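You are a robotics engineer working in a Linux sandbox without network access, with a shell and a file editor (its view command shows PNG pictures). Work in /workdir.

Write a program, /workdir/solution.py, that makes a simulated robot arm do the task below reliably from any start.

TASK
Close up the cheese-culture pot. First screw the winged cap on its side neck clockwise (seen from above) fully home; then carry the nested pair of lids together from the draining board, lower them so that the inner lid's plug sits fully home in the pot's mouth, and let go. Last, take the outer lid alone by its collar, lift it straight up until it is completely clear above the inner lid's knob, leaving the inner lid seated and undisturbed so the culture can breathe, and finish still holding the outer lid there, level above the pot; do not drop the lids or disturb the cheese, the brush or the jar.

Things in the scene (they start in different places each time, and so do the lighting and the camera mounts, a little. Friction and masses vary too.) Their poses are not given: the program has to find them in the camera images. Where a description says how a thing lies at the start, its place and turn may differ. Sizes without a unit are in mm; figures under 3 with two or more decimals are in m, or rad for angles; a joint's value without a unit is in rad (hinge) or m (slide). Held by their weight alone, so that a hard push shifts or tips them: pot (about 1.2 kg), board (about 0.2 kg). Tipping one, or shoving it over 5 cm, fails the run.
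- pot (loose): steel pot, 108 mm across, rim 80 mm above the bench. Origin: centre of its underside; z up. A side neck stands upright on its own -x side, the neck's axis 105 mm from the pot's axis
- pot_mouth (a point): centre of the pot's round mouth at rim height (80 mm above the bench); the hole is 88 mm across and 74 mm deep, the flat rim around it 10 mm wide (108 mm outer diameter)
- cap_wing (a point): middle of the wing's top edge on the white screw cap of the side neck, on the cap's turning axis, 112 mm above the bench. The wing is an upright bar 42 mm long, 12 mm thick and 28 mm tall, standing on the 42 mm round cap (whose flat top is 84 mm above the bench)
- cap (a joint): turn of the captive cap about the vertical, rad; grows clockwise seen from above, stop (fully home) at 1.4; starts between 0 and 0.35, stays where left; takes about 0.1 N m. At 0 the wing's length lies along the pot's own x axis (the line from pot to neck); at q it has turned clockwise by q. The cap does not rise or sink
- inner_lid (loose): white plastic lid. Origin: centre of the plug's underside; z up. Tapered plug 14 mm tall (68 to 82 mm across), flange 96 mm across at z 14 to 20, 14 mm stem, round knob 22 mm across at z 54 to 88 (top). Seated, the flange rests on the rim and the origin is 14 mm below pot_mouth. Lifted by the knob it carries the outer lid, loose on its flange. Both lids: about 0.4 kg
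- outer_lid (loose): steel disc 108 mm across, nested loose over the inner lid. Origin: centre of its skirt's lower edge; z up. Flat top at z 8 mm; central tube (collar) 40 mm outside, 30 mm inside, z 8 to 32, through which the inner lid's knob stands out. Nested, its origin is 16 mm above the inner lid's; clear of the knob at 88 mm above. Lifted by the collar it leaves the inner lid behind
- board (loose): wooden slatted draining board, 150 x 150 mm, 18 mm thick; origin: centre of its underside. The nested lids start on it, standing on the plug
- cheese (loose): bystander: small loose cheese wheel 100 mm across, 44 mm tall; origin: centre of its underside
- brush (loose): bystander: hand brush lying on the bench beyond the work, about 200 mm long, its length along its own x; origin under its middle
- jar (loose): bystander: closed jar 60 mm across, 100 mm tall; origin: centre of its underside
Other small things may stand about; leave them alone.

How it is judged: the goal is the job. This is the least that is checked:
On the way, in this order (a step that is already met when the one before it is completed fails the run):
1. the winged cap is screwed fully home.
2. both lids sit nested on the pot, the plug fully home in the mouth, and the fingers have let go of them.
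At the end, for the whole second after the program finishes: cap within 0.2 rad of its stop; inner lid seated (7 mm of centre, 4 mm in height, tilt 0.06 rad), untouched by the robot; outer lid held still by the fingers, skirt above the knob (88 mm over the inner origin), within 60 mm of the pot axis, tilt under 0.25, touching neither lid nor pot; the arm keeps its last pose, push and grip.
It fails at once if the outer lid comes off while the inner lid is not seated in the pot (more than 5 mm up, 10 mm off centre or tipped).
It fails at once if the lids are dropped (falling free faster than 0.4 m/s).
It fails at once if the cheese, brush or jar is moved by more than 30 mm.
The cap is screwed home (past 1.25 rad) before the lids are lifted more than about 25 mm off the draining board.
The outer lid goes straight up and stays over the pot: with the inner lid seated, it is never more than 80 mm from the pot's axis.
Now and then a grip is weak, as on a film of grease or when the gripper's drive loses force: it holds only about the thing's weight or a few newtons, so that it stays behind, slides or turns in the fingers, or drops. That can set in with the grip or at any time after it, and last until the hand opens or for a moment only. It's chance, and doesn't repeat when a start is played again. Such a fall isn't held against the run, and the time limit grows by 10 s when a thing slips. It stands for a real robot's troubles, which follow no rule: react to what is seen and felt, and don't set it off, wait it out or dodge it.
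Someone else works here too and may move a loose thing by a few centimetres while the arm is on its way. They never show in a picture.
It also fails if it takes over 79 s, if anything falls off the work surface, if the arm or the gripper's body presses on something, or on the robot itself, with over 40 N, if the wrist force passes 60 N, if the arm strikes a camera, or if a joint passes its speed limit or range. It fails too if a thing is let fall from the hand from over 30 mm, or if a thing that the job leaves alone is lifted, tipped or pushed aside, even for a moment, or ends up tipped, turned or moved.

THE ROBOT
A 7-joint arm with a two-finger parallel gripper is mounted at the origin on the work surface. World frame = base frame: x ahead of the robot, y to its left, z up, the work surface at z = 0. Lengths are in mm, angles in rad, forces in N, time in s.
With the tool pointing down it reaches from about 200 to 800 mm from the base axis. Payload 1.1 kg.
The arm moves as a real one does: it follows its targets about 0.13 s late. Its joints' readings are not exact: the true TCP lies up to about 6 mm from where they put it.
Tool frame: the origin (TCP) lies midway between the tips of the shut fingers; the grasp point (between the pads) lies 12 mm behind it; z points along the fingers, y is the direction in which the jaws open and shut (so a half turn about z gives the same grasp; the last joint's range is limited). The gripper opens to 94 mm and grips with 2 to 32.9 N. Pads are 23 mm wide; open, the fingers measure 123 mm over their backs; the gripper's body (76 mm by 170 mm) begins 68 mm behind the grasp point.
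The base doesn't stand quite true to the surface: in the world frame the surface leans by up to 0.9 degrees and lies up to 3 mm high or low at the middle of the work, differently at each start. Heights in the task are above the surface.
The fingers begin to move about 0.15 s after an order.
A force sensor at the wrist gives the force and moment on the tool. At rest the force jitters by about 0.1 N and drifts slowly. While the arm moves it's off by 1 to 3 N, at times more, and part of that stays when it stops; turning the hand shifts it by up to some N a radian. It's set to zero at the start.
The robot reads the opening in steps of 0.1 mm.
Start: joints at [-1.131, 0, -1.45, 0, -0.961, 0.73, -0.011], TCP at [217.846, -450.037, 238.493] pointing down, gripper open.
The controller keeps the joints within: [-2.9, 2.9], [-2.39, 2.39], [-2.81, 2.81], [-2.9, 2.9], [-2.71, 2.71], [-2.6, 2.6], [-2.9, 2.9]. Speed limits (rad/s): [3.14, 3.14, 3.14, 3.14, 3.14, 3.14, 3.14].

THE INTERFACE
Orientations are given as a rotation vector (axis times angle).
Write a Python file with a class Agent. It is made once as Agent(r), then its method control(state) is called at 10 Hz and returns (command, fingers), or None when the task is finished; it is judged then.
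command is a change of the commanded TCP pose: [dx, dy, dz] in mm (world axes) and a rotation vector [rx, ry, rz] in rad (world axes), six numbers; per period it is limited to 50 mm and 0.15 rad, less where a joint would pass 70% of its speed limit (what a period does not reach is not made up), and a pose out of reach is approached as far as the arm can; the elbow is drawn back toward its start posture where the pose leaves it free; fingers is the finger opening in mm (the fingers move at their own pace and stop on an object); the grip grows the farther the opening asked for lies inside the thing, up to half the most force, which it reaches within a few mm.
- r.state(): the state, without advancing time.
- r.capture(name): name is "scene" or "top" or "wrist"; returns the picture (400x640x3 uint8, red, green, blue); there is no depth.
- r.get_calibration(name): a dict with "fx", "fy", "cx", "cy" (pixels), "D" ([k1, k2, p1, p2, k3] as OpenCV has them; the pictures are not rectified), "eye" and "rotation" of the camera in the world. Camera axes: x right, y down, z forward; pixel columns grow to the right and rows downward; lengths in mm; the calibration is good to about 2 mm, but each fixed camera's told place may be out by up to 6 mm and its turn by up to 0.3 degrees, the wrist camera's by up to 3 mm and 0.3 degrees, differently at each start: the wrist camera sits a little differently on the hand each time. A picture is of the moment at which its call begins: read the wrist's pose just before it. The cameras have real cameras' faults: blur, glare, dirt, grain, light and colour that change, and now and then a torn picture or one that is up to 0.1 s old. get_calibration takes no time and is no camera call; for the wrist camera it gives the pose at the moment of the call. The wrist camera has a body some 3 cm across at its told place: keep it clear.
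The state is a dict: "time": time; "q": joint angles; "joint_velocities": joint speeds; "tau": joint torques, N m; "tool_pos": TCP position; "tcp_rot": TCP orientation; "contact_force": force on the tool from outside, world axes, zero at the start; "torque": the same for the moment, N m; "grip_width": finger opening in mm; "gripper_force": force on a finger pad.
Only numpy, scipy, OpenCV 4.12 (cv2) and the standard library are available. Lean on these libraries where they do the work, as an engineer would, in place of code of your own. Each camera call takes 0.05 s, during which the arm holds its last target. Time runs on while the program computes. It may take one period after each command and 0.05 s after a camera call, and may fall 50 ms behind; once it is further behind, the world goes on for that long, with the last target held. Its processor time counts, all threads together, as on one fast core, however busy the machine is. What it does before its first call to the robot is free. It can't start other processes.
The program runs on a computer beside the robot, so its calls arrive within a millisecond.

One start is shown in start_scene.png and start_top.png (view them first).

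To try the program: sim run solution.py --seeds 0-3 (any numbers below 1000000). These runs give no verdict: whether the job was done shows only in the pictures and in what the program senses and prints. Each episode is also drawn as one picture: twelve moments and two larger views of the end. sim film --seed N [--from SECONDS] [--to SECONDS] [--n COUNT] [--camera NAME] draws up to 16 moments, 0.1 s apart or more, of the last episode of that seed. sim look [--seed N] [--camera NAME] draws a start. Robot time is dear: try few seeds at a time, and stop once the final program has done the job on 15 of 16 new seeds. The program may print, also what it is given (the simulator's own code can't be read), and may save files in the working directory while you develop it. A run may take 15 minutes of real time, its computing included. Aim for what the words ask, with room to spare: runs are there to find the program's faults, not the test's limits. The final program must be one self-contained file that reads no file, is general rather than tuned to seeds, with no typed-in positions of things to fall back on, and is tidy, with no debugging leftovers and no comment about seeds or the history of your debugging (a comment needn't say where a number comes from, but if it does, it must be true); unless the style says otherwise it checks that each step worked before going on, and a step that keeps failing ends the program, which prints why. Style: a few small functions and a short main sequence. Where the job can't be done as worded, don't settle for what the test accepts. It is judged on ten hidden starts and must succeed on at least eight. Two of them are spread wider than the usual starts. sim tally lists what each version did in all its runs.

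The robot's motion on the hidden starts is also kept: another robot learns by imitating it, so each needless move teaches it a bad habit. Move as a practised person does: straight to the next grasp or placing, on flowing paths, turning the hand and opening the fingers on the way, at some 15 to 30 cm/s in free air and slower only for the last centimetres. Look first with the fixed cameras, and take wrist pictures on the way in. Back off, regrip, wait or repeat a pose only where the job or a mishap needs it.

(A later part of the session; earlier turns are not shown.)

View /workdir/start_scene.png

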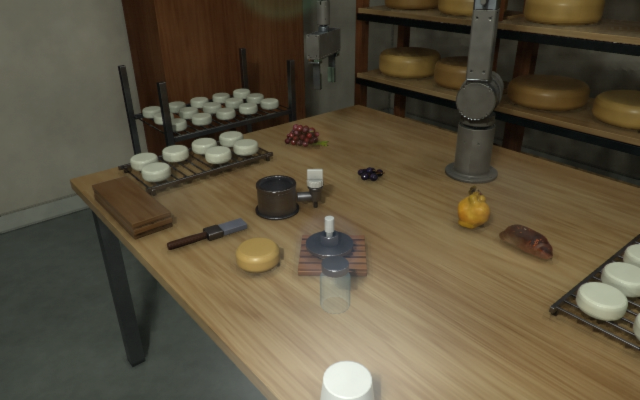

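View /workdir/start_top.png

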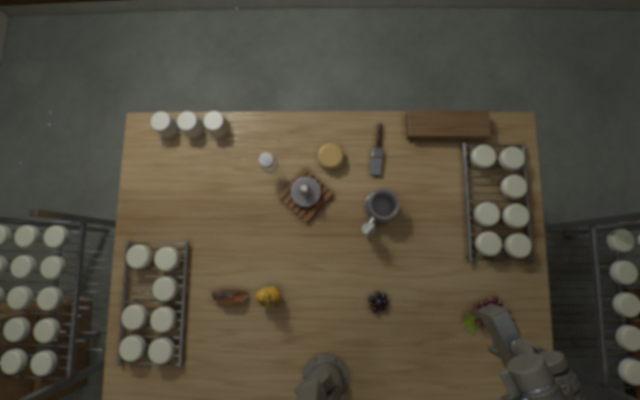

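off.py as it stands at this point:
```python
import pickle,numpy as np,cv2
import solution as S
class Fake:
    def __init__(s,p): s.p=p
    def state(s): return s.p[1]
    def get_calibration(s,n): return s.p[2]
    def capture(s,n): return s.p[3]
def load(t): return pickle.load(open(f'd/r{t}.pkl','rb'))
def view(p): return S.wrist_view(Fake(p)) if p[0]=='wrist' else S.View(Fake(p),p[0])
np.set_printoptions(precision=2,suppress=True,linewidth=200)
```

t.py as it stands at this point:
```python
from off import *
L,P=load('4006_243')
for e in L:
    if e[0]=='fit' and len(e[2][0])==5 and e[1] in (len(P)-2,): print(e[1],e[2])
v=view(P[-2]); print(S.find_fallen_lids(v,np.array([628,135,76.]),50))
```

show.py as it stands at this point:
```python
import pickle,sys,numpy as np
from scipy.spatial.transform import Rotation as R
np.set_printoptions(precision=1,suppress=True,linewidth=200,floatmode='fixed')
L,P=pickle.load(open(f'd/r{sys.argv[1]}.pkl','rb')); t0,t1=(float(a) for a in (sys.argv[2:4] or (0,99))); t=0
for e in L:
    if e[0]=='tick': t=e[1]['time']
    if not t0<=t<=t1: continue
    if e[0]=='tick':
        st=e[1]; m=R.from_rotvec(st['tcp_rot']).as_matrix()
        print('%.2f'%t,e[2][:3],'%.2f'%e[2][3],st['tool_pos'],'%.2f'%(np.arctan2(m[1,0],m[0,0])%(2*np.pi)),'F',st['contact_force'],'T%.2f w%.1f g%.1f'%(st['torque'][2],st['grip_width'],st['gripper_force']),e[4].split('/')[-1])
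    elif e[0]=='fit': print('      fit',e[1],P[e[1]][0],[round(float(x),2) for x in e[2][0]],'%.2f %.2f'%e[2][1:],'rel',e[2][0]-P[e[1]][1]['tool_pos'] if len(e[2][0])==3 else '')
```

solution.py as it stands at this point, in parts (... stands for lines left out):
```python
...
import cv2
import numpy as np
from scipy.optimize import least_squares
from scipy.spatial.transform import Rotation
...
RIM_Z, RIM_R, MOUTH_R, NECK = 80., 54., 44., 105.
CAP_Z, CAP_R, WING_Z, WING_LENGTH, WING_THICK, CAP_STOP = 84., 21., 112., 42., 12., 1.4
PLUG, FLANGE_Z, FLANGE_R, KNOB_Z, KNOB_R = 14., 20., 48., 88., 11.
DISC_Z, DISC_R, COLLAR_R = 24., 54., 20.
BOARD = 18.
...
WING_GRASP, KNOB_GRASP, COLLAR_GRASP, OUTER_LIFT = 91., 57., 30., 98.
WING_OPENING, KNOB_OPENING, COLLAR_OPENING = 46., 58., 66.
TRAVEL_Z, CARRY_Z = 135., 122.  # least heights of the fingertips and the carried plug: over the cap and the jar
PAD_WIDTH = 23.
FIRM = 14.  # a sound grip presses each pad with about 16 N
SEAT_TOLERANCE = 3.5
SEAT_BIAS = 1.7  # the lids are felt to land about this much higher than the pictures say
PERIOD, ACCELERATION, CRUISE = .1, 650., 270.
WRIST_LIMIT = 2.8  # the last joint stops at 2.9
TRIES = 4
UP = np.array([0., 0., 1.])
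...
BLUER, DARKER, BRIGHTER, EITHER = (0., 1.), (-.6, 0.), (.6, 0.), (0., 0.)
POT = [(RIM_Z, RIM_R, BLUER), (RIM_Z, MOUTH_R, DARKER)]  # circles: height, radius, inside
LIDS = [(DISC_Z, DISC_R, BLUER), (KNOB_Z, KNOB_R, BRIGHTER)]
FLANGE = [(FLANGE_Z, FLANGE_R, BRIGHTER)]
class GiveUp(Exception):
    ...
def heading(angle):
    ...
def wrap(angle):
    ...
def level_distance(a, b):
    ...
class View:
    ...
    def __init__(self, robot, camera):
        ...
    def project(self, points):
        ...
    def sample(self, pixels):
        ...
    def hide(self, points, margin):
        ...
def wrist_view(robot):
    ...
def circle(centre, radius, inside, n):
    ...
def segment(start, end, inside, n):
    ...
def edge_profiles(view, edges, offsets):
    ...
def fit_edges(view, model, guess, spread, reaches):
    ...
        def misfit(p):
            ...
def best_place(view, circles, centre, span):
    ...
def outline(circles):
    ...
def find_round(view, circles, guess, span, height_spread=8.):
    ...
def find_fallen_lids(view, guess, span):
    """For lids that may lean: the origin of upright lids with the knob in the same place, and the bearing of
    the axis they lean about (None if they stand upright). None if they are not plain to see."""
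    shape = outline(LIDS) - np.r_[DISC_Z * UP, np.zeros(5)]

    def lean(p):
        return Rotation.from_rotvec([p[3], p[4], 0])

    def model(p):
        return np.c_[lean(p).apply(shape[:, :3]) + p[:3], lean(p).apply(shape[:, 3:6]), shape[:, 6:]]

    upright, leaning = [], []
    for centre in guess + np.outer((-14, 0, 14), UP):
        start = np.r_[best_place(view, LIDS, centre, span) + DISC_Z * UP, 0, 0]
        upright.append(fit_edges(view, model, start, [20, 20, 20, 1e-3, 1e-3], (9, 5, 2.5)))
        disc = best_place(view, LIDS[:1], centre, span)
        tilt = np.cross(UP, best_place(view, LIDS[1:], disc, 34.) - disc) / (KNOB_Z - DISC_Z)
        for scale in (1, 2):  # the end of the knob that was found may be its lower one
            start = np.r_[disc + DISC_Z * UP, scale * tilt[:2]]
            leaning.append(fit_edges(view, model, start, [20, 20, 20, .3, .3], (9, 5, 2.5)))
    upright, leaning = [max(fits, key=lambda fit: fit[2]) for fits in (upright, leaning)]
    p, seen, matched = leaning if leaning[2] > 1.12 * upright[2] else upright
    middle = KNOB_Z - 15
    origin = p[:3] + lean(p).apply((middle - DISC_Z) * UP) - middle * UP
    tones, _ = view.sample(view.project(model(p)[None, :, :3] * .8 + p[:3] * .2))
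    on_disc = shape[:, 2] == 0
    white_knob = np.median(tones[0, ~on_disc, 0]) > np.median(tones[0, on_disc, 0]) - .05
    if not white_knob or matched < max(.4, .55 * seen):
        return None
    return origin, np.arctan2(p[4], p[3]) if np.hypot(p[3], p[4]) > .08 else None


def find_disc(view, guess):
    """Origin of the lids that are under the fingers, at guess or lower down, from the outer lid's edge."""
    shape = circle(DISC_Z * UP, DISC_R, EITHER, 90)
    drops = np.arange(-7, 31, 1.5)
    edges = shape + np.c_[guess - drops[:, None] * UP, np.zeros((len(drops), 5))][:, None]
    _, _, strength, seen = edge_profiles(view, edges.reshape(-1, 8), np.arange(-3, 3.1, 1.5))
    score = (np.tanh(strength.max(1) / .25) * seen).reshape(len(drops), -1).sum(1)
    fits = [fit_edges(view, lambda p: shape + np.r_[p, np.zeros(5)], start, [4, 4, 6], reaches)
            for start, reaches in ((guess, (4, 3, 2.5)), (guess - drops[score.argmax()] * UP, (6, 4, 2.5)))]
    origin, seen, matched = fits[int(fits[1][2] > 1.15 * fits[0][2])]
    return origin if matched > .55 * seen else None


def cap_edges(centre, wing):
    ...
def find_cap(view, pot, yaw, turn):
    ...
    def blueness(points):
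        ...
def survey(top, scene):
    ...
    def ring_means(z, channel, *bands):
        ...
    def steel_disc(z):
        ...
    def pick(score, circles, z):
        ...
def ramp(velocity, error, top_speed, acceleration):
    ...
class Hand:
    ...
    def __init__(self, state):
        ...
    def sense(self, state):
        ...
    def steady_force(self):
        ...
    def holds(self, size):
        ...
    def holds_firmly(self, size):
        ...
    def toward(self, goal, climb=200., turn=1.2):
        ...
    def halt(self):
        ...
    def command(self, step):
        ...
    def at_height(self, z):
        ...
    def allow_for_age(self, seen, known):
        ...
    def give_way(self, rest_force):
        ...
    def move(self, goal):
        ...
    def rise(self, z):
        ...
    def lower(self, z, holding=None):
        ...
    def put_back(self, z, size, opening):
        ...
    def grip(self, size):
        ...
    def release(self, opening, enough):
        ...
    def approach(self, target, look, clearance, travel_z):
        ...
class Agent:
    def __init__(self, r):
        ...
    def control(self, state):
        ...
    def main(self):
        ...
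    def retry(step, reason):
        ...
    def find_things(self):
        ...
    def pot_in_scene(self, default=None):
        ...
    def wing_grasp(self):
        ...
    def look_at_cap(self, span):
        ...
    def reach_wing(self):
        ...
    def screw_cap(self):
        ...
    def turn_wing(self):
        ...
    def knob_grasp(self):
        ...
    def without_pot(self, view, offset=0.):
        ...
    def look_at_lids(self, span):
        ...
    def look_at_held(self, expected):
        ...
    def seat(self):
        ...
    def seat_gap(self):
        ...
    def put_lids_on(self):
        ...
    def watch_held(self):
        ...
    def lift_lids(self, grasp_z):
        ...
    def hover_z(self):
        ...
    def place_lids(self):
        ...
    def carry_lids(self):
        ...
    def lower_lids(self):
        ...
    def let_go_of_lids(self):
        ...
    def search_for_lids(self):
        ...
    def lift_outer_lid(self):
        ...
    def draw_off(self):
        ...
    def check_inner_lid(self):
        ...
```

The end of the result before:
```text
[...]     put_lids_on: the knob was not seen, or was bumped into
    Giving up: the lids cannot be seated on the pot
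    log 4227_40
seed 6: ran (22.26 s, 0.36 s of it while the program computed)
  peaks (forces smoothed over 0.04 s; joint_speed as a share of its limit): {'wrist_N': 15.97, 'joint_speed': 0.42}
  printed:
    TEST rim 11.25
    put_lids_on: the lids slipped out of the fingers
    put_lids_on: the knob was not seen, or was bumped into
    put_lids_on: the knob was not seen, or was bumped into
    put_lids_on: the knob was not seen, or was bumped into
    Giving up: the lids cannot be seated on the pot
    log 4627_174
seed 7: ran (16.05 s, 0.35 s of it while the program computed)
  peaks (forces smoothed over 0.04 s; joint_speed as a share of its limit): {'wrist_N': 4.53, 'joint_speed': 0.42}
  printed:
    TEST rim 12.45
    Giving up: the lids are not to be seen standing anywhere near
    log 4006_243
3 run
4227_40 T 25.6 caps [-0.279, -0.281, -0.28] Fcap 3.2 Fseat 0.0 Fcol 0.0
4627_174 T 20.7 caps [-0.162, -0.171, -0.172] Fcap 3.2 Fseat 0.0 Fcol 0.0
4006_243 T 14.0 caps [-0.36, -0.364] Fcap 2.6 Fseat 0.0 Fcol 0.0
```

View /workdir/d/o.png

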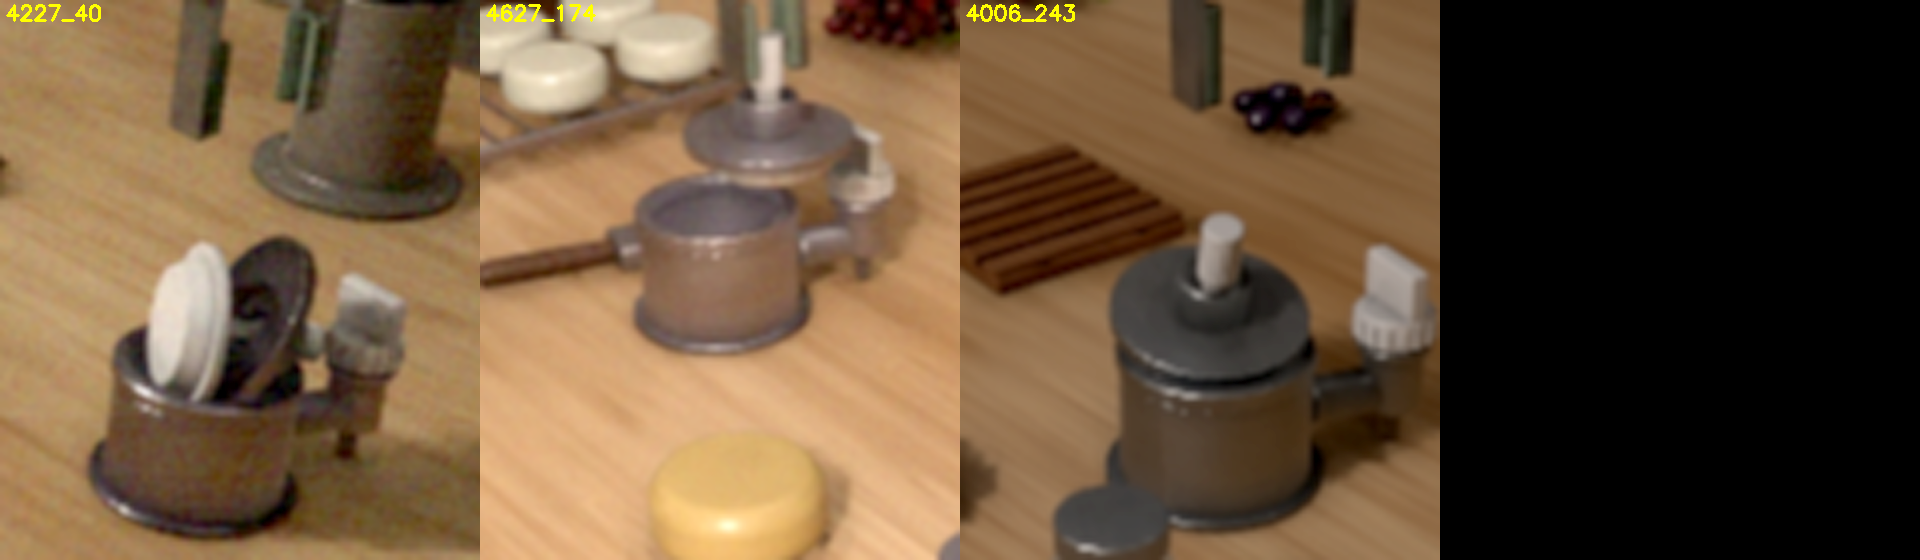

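```bash
cd /workdir; python3 - <<'E'
exec(open('ed.py').read())
between("    upright, leaning = [], []","def find_disc(",'''    def merit(fit):
        """The share of matched edge, with a bonus for standing upright; none without a white knob."""
        p, seen, matched = fit
        tones = view.sample(view.project(model(p)[None, :, :3] * .8 + p[:3] * .2))[0][0, :, 0]
        on_disc = shape[:, 2] == 0
        white_knob = np.percentile(tones[~on_disc], 25) > np.median(tones[on_disc]) - .05
        return white_knob * (matched > max(.4, .6 * seen)) * matched * (1.06 if np.hypot(p[3], p[4]) < .08 else 1.)

    fits = []
    for centre in guess + np.outer((-14, 0, 14), UP):
        disc = best_place(view, LIDS[:1], centre, span)
        tilt = np.cross(UP, best_place(view, LIDS[1:], disc, 34.) - disc)[:2] / (KNOB_Z - DISC_Z)
        for scale in (0, 1, 2):  # the end of the knob that was found may be its lower one
            start = np.r_[disc + DISC_Z * UP, scale * tilt]
            fits.append(fit_edges(view, model, start, [20, 20, 20, .3, .3], (9, 5, 2.5)))
    best = max(fits, key=merit)
    if not merit(best):
        return None
    p, middle = best[0], KNOB_Z - 15
    origin = p[:3] + lean(p).apply((middle - DISC_Z) * UP) - middle * UP
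    return origin, np.arctan2(p[4], p[3]) if np.hypot(p[3], p[4]) > .08 else None


''')
save()
E
cat > t.py <<'E'
from off import *
ims=[]
for t in ('4006_243','4627_174','4227_40'):
    L,P=load(t); seen=[]
    pot=[e for e in L if e[0]=='fit' and P[e[1]][0]=='wrist'][2][2][0]
    for e in L:
        if e[0]=='fit' and len(e[2][0])==5 and e[1] not in seen: seen.append(e[1])
    for i in seen[:2]:
        print(t,i,pot,S.find_fallen_lids(view(P[i]),pot+[0,0,72],50))
    ims.append(P[seen[1]][3])
cv2.imwrite('d/o.png',np.hstack(ims)[...,::-1])
E
python3 t.py; python3 show.py 4627_174 11.5 15.5 | grep -v "0.00 rel"
```

View /workdir/d/o.png

```text
4006_243 16 [629.14 137.65   5.49] (array([628.03, 136.41,  91.99]), np.float64(2.7808807557724915))
4006_243 17 [629.14 137.65   5.49] None
4627_174 16 [ 648.13 -210.47    4.68] (array([ 664.07, -211.06,   66.85]), np.float64(1.5776454858915234))
4627_174 17 [ 648.13 -210.47    4.68] (array([ 664.08, -211.76,   67.86]), np.float64(1.5485237718163514))
4227_40 25 [444.8  215.57   1.22] (array([459.6 , 209.12,  92.2 ]), np.float64(1.5848282305127888))
4227_40 26 [444.8  215.57   1.22] None
11.50 [ 648.8 -200.7  194.1] 1.56 [ 645.7 -182.7  192.6] 1.55 F [ 0.3 -0.2  0.4] T-0.01 w23.3 g0.0 move
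11.60 [ 650.2 -195.0  207.1] 1.56 [ 649.0 -193.3  193.0] 1.55 F [ 0.2 -0.9 -0.0] T0.00 w23.6 g0.0 move
11.70 [ 650.4 -183.0  222.1] 1.56 [ 651.3 -199.0  196.1] 1.55 F [ 0.8 -1.0 -0.5] T-0.02 w28.0 g0.0 move
11.80 [ 648.9 -164.7  237.1] 1.56 [ 652.8 -199.2  206.0] 1.55 F [ 0.3 -1.4  0.9] T-0.01 w45.7 g0.0 move
11.90 [ 647.6 -150.9  247.5] 1.56 [ 654.2 -191.3  216.4] 1.55 F [ 0.1 -1.5  0.2] T-0.00 w56.4 g0.0 move
12.00 [ 646.8 -142.0  253.0] 1.56 [ 652.9 -173.6  230.1] 1.55 F [-0.3 -0.9  0.3] T-0.01 w57.8 g0.0 move
12.10 [ 646.4 -137.8  253.9] 1.56 [ 652.4 -156.8  244.2] 1.55 F [-0.1 -0.1  0.9] T-0.00 w58.0 g0.0 move
12.20 [ 646.4 -137.7  253.9] 1.56 [ 651.8 -145.2  252.5] 1.56 F [0.1 0.2 0.7] T-0.00 w58.0 g0.0 move
      fit 16 wrist [555.57, -186.95, 17.01, -0.0, -0.0] 0.80 0.25 rel 
      fit 16 wrist [543.85, -162.34, 28.13, 0.25, -0.08] 0.89 0.34 rel 
      fit 16 wrist [545.38, -160.28, 31.54, 0.51, -0.12] 0.88 0.25 rel 
      fit 16 wrist [509.91, -208.43, 5.11, 0.0, -0.0] 1.00 0.35 rel 
      fit 16 wrist [544.48, -156.44, 28.81, 0.34, -0.1] 0.90 0.33 rel 
      fit 16 wrist [545.73, -160.56, 32.84, 0.54, -0.13] 0.88 0.26 rel 
      fit 16 wrist [517.67, -213.51, 45.64, -0.0, 0.0] 1.00 0.24 rel 
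      fit 16 wrist [517.8, -211.88, 48.28, 0.54, 0.42] 1.00 0.34 rel 
      fit 16 wrist [519.02, -211.77, 52.69, 0.93, 0.96] 1.00 0.18 rel 
      fit 17 wrist [648.22, -210.45, 82.97, 0.0, -0.0] 1.00 0.60 rel 
      fit 17 wrist [650.72, -211.45, 93.55, 0.0, 0.27] 1.00 0.72 rel 
      fit 17 wrist [649.08, -211.34, 88.78, 0.09, 0.4] 1.00 0.39 rel 
      fit 17 wrist [648.23, -210.41, 82.85, 0.0, -0.0] 1.00 0.60 rel 
      fit 17 wrist [649.96, -211.96, 90.56, 0.06, 0.21] 1.00 0.61 rel 
      fit 17 wrist [650.06, -211.41, 90.66, 0.09, 0.35] 1.00 0.40 rel 
      fit 17 wrist [646.13, -214.42, 100.45, 0.0, -0.0] 1.00 0.38 rel 
      fit 17 wrist [648.54, -216.1, 112.4, 0.0, 0.28] 1.00 0.57 rel 
      fit 17 wrist [649.27, -214.64, 106.69, 0.02, 0.32] 1.00 0.56 rel 
12.30 [ 648.6 -147.1  247.4] 1.56 [ 651.7 -139.4  255.9] 1.56 F [ 0.4 -0.1  0.5] T-0.01 w58.0 g0.0 approach
12.58 [ 652.4 -162.8  243.1] 1.56 [ 651.6 -138.1  256.6] 1.56 F [ 0.2 -0.6  0.3] T-0.02 w58.0 g0.0 approach
12.68 [ 657.0 -182.1  241.7] 1.56 [ 651.8 -140.8  254.8] 1.56 F [-0.7  0.6  0.9] T-0.00 w58.0 g0.0 approach
12.78 [ 660.4 -196.5  235.8] 1.56 [ 654.2 -154.4  247.3] 1.57 F [-0.7  0.2  0.3] T0.00 w58.0 g0.0 approach
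12.88 [ 662.7 -206.1  227.8] 1.56 [ 659.1 -174.3  242.5] 1.56 F [-0.6 -0.4  0.7] T-0.01 w58.0 g0.0 approach
12.98 [ 663.9 -211.1  219.2] 1.56 [ 663.4 -192.1  237.0] 1.56 F [ 0.1 -0.9  0.0] T-0.01 w58.0 g0.0 approach
13.08 [ 664.0 -211.6  212.0] 1.56 [ 665.4 -204.0  229.2] 1.56 F [ 1.2 -1.0 -0.1] T-0.02 w58.0 g0.0 approach
13.18 [ 664.0 -211.6  198.2] 1.56 [ 667.1 -210.4  222.7] 1.56 F [ 0.2 -0.3 -0.6] T0.01 w58.0 g0.0 approach
13.28 [ 664.0 -211.6  185.9] 1.56 [ 669.9 -212.9  217.8] 1.56 F [ 0.4 -1.0  0.7] T-0.01 w58.0 g0.0 approach
13.38 [ 664.0 -211.6  178.3] 1.56 [ 669.6 -212.8  205.4] 1.56 F [ 0.0 -0.5  0.2] T-0.00 w58.0 g0.0 approach
13.48 [ 664.0 -211.6  174.8] 1.56 [ 668.3 -212.4  191.2] 1.56 F [-0.2  0.2 -0.3] T-0.00 w58.0 g0.0 approach
13.58 [ 664.0 -211.6  165.2] 1.56 [ 667.6 -212.2  181.3] 1.56 F [ 0.1 -0.1 -0.5] T-0.01 w58.0 g0.0 approach
13.68 [ 668.0 -211.6  165.3] 1.56 [ 668.0 -212.3  175.9] 1.56 F [ 0.1 -0.6  0.4] T-0.00 w58.0 g0.0 approach
13.78 [ 664.0 -211.6  165.7] 1.56 [ 668.1 -212.3  169.3] 1.56 F [ 0.2 -0.3  0.1] T-0.01 w58.0 g0.0 approach
13.88 [ 664.0 -211.6  158.6] 1.56 [ 667.3 -212.1  165.6] 1.56 F [ 0.4 -0.6  0.8] T-0.01 w58.0 g0.0 approach
13.98 [ 664.0 -211.6  152.3] 1.56 [ 665.8 -211.6  160.8] 1.56 F [ 0.0  0.2 -0.1] T-0.01 w58.0 g0.0 approach
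14.08 [ 664.0 -211.6  146.8] 1.56 [ 664.4 -211.1  155.8] 1.56 F [-0.0 -0.2 -0.3] T-0.00 w58.0 g0.0 approach
14.18 [ 664.0 -211.6  141.3] 1.56 [ 663.6 -210.9  151.0] 1.56 F [ 0.4 -0.1  1.9] T0.00 w58.0 g1.0 approach
14.28 [ 664.0 -211.6  148.9] 1.56 [ 663.0 -210.6  148.9] 1.56 F [-2.5  2.2 12.6] T-0.08 w58.1 g6.3 approach
14.38 [ 664.0 -211.6  155.4] 1.56 [ 663.4 -210.7  148.3] 1.56 F [-3.2  2.8 14.0] T-0.11 w58.1 g7.1 move
14.48 [ 664.0 -211.6  167.0] 1.56 [ 663.5 -210.8  148.9] 1.56 F [-1.9  1.8  9.1] T-0.06 w58.1 g4.6 move
14.58 [ 664.0 -211.6  173.8] 1.56 [ 662.7 -210.9  150.5] 1.56 F [ 0.3 -0.2 -0.4] T-0.01 w58.0 g0.0 move
14.68 [ 664.0 -211.6  175.7] 1.56 [ 662.6 -211.6  158.8] 1.56 F [ 0.5 -0.7  0.0] T0.00 w58.0 g0.0 move
14.78 [ 664.0 -211.6  175.7] 1.56 [ 663.9 -212.3  169.5] 1.56 F [-0.1  0.0  0.3] T-0.00 w58.0 g0.0 move
14.88 [ 664.1 -205.1  182.2] 1.56 [ 664.4 -212.5  174.9] 1.56 F [0.2 0.0 0.5] T0.00 w58.0 g0.0 move
14.98 [ 664.3 -192.1  195.2] 1.56 [ 663.6 -212.2  176.2] 1.56 F [ 0.1 -0.3 -0.3] T0.00 w58.0 g0.0 move
15.08 [ 664.4 -178.8  210.2] 1.56 [ 661.8 -210.6  180.8] 1.55 F [ 0.1 -1.1 -0.2] T-0.01 w58.0 g0.0 move
15.18 [ 664.6 -170.3  225.2] 1.56 [ 661.9 -200.6  192.6] 1.55 F [ 0.3 -0.4 -0.4] T-0.00 w58.0 g0.0 move
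15.28 [ 664.6 -166.6  239.5] 1.56 [ 663.4 -186.0  208.5] 1.55 F [ 0.3  0.3 -0.5] T-0.00 w58.0 g0.0 move
15.38 [ 664.6 -166.6  248.9] 1.56 [ 664.4 -174.5  224.4] 1.56 F [0.1 1.1 0.1] T0.01 w58.0 g0.0 move
15.48 [ 664.6 -166.6  253.6] 1.56 [ 665.0 -168.5  238.5] 1.56 F [-0.6 -0.0 -0.2] T0.00 w58.0 g0.0 move
      fit 18 wrist [618.21, -307.26, 18.71, 0.0, 0.0] 0.48 0.25 rel 
      fit 18 wrist [546.7, -159.16, 35.49, 0.29, -0.11] 0.87 0.35 rel 
      fit 18 wrist [551.92, -161.25, 48.18, 0.69, -0.2] 0.84 0.27 rel 
      fit 18 wrist [545.17, -153.43, 40.23, 0.0, -0.0] 0.89 0.22 rel 
      fit 18 wrist [546.6, -158.71, 35.39, 0.3, -0.1] 0.87 0.35 rel 
      fit 18 wrist [551.62, -161.05, 47.64, 0.69, -0.2] 0.84 0.30 rel 
      fit 18 wrist [545.2, -152.18, 41.34, 0.0, -0.0] 0.90 0.20 rel 
      fit 18 wrist [548.84, -159.79, 40.15, 0.3, -0.11] 0.87 0.33 rel 
      fit 18 wrist [552.14, -161.29, 49.27, 0.69, -0.2] 0.84 0.30 rel 
      fit 19 wrist [647.59, -210.48, 83.14, 0.0, -0.0] 1.00 0.60 rel 
      fit 19 wrist [649.43, -212.02, 87.57, 0.08, 0.22] 1.00 0.70 rel 
      fit 19 wrist [647.4, -213.06, 88.38, 0.06, 0.49] 1.00 0.47 rel 
      fit 19 wrist [647.54, -210.58, 83.5, -0.0, 0.0] 1.00 0.61 rel 
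      fit 19 wrist [650.15, -212.87, 93.51, 0.07, 0.32] 1.00 0.69 rel 
      fit 19 wrist [649.71, -213.67, 92.72, 0.17, 0.44] 1.00 0.51 rel 
      fit 19 wrist [647.37, -210.77, 83.94, 0.0, 0.0] 1.00 0.61 rel 
      fit 19 wrist [650.12, -212.95, 93.39, 0.07, 0.32] 1.00 0.69 rel 
      fit 19 wrist [648.6, -212.89, 89.62, 0.07, 0.42] 1.00 0.53 rel
```

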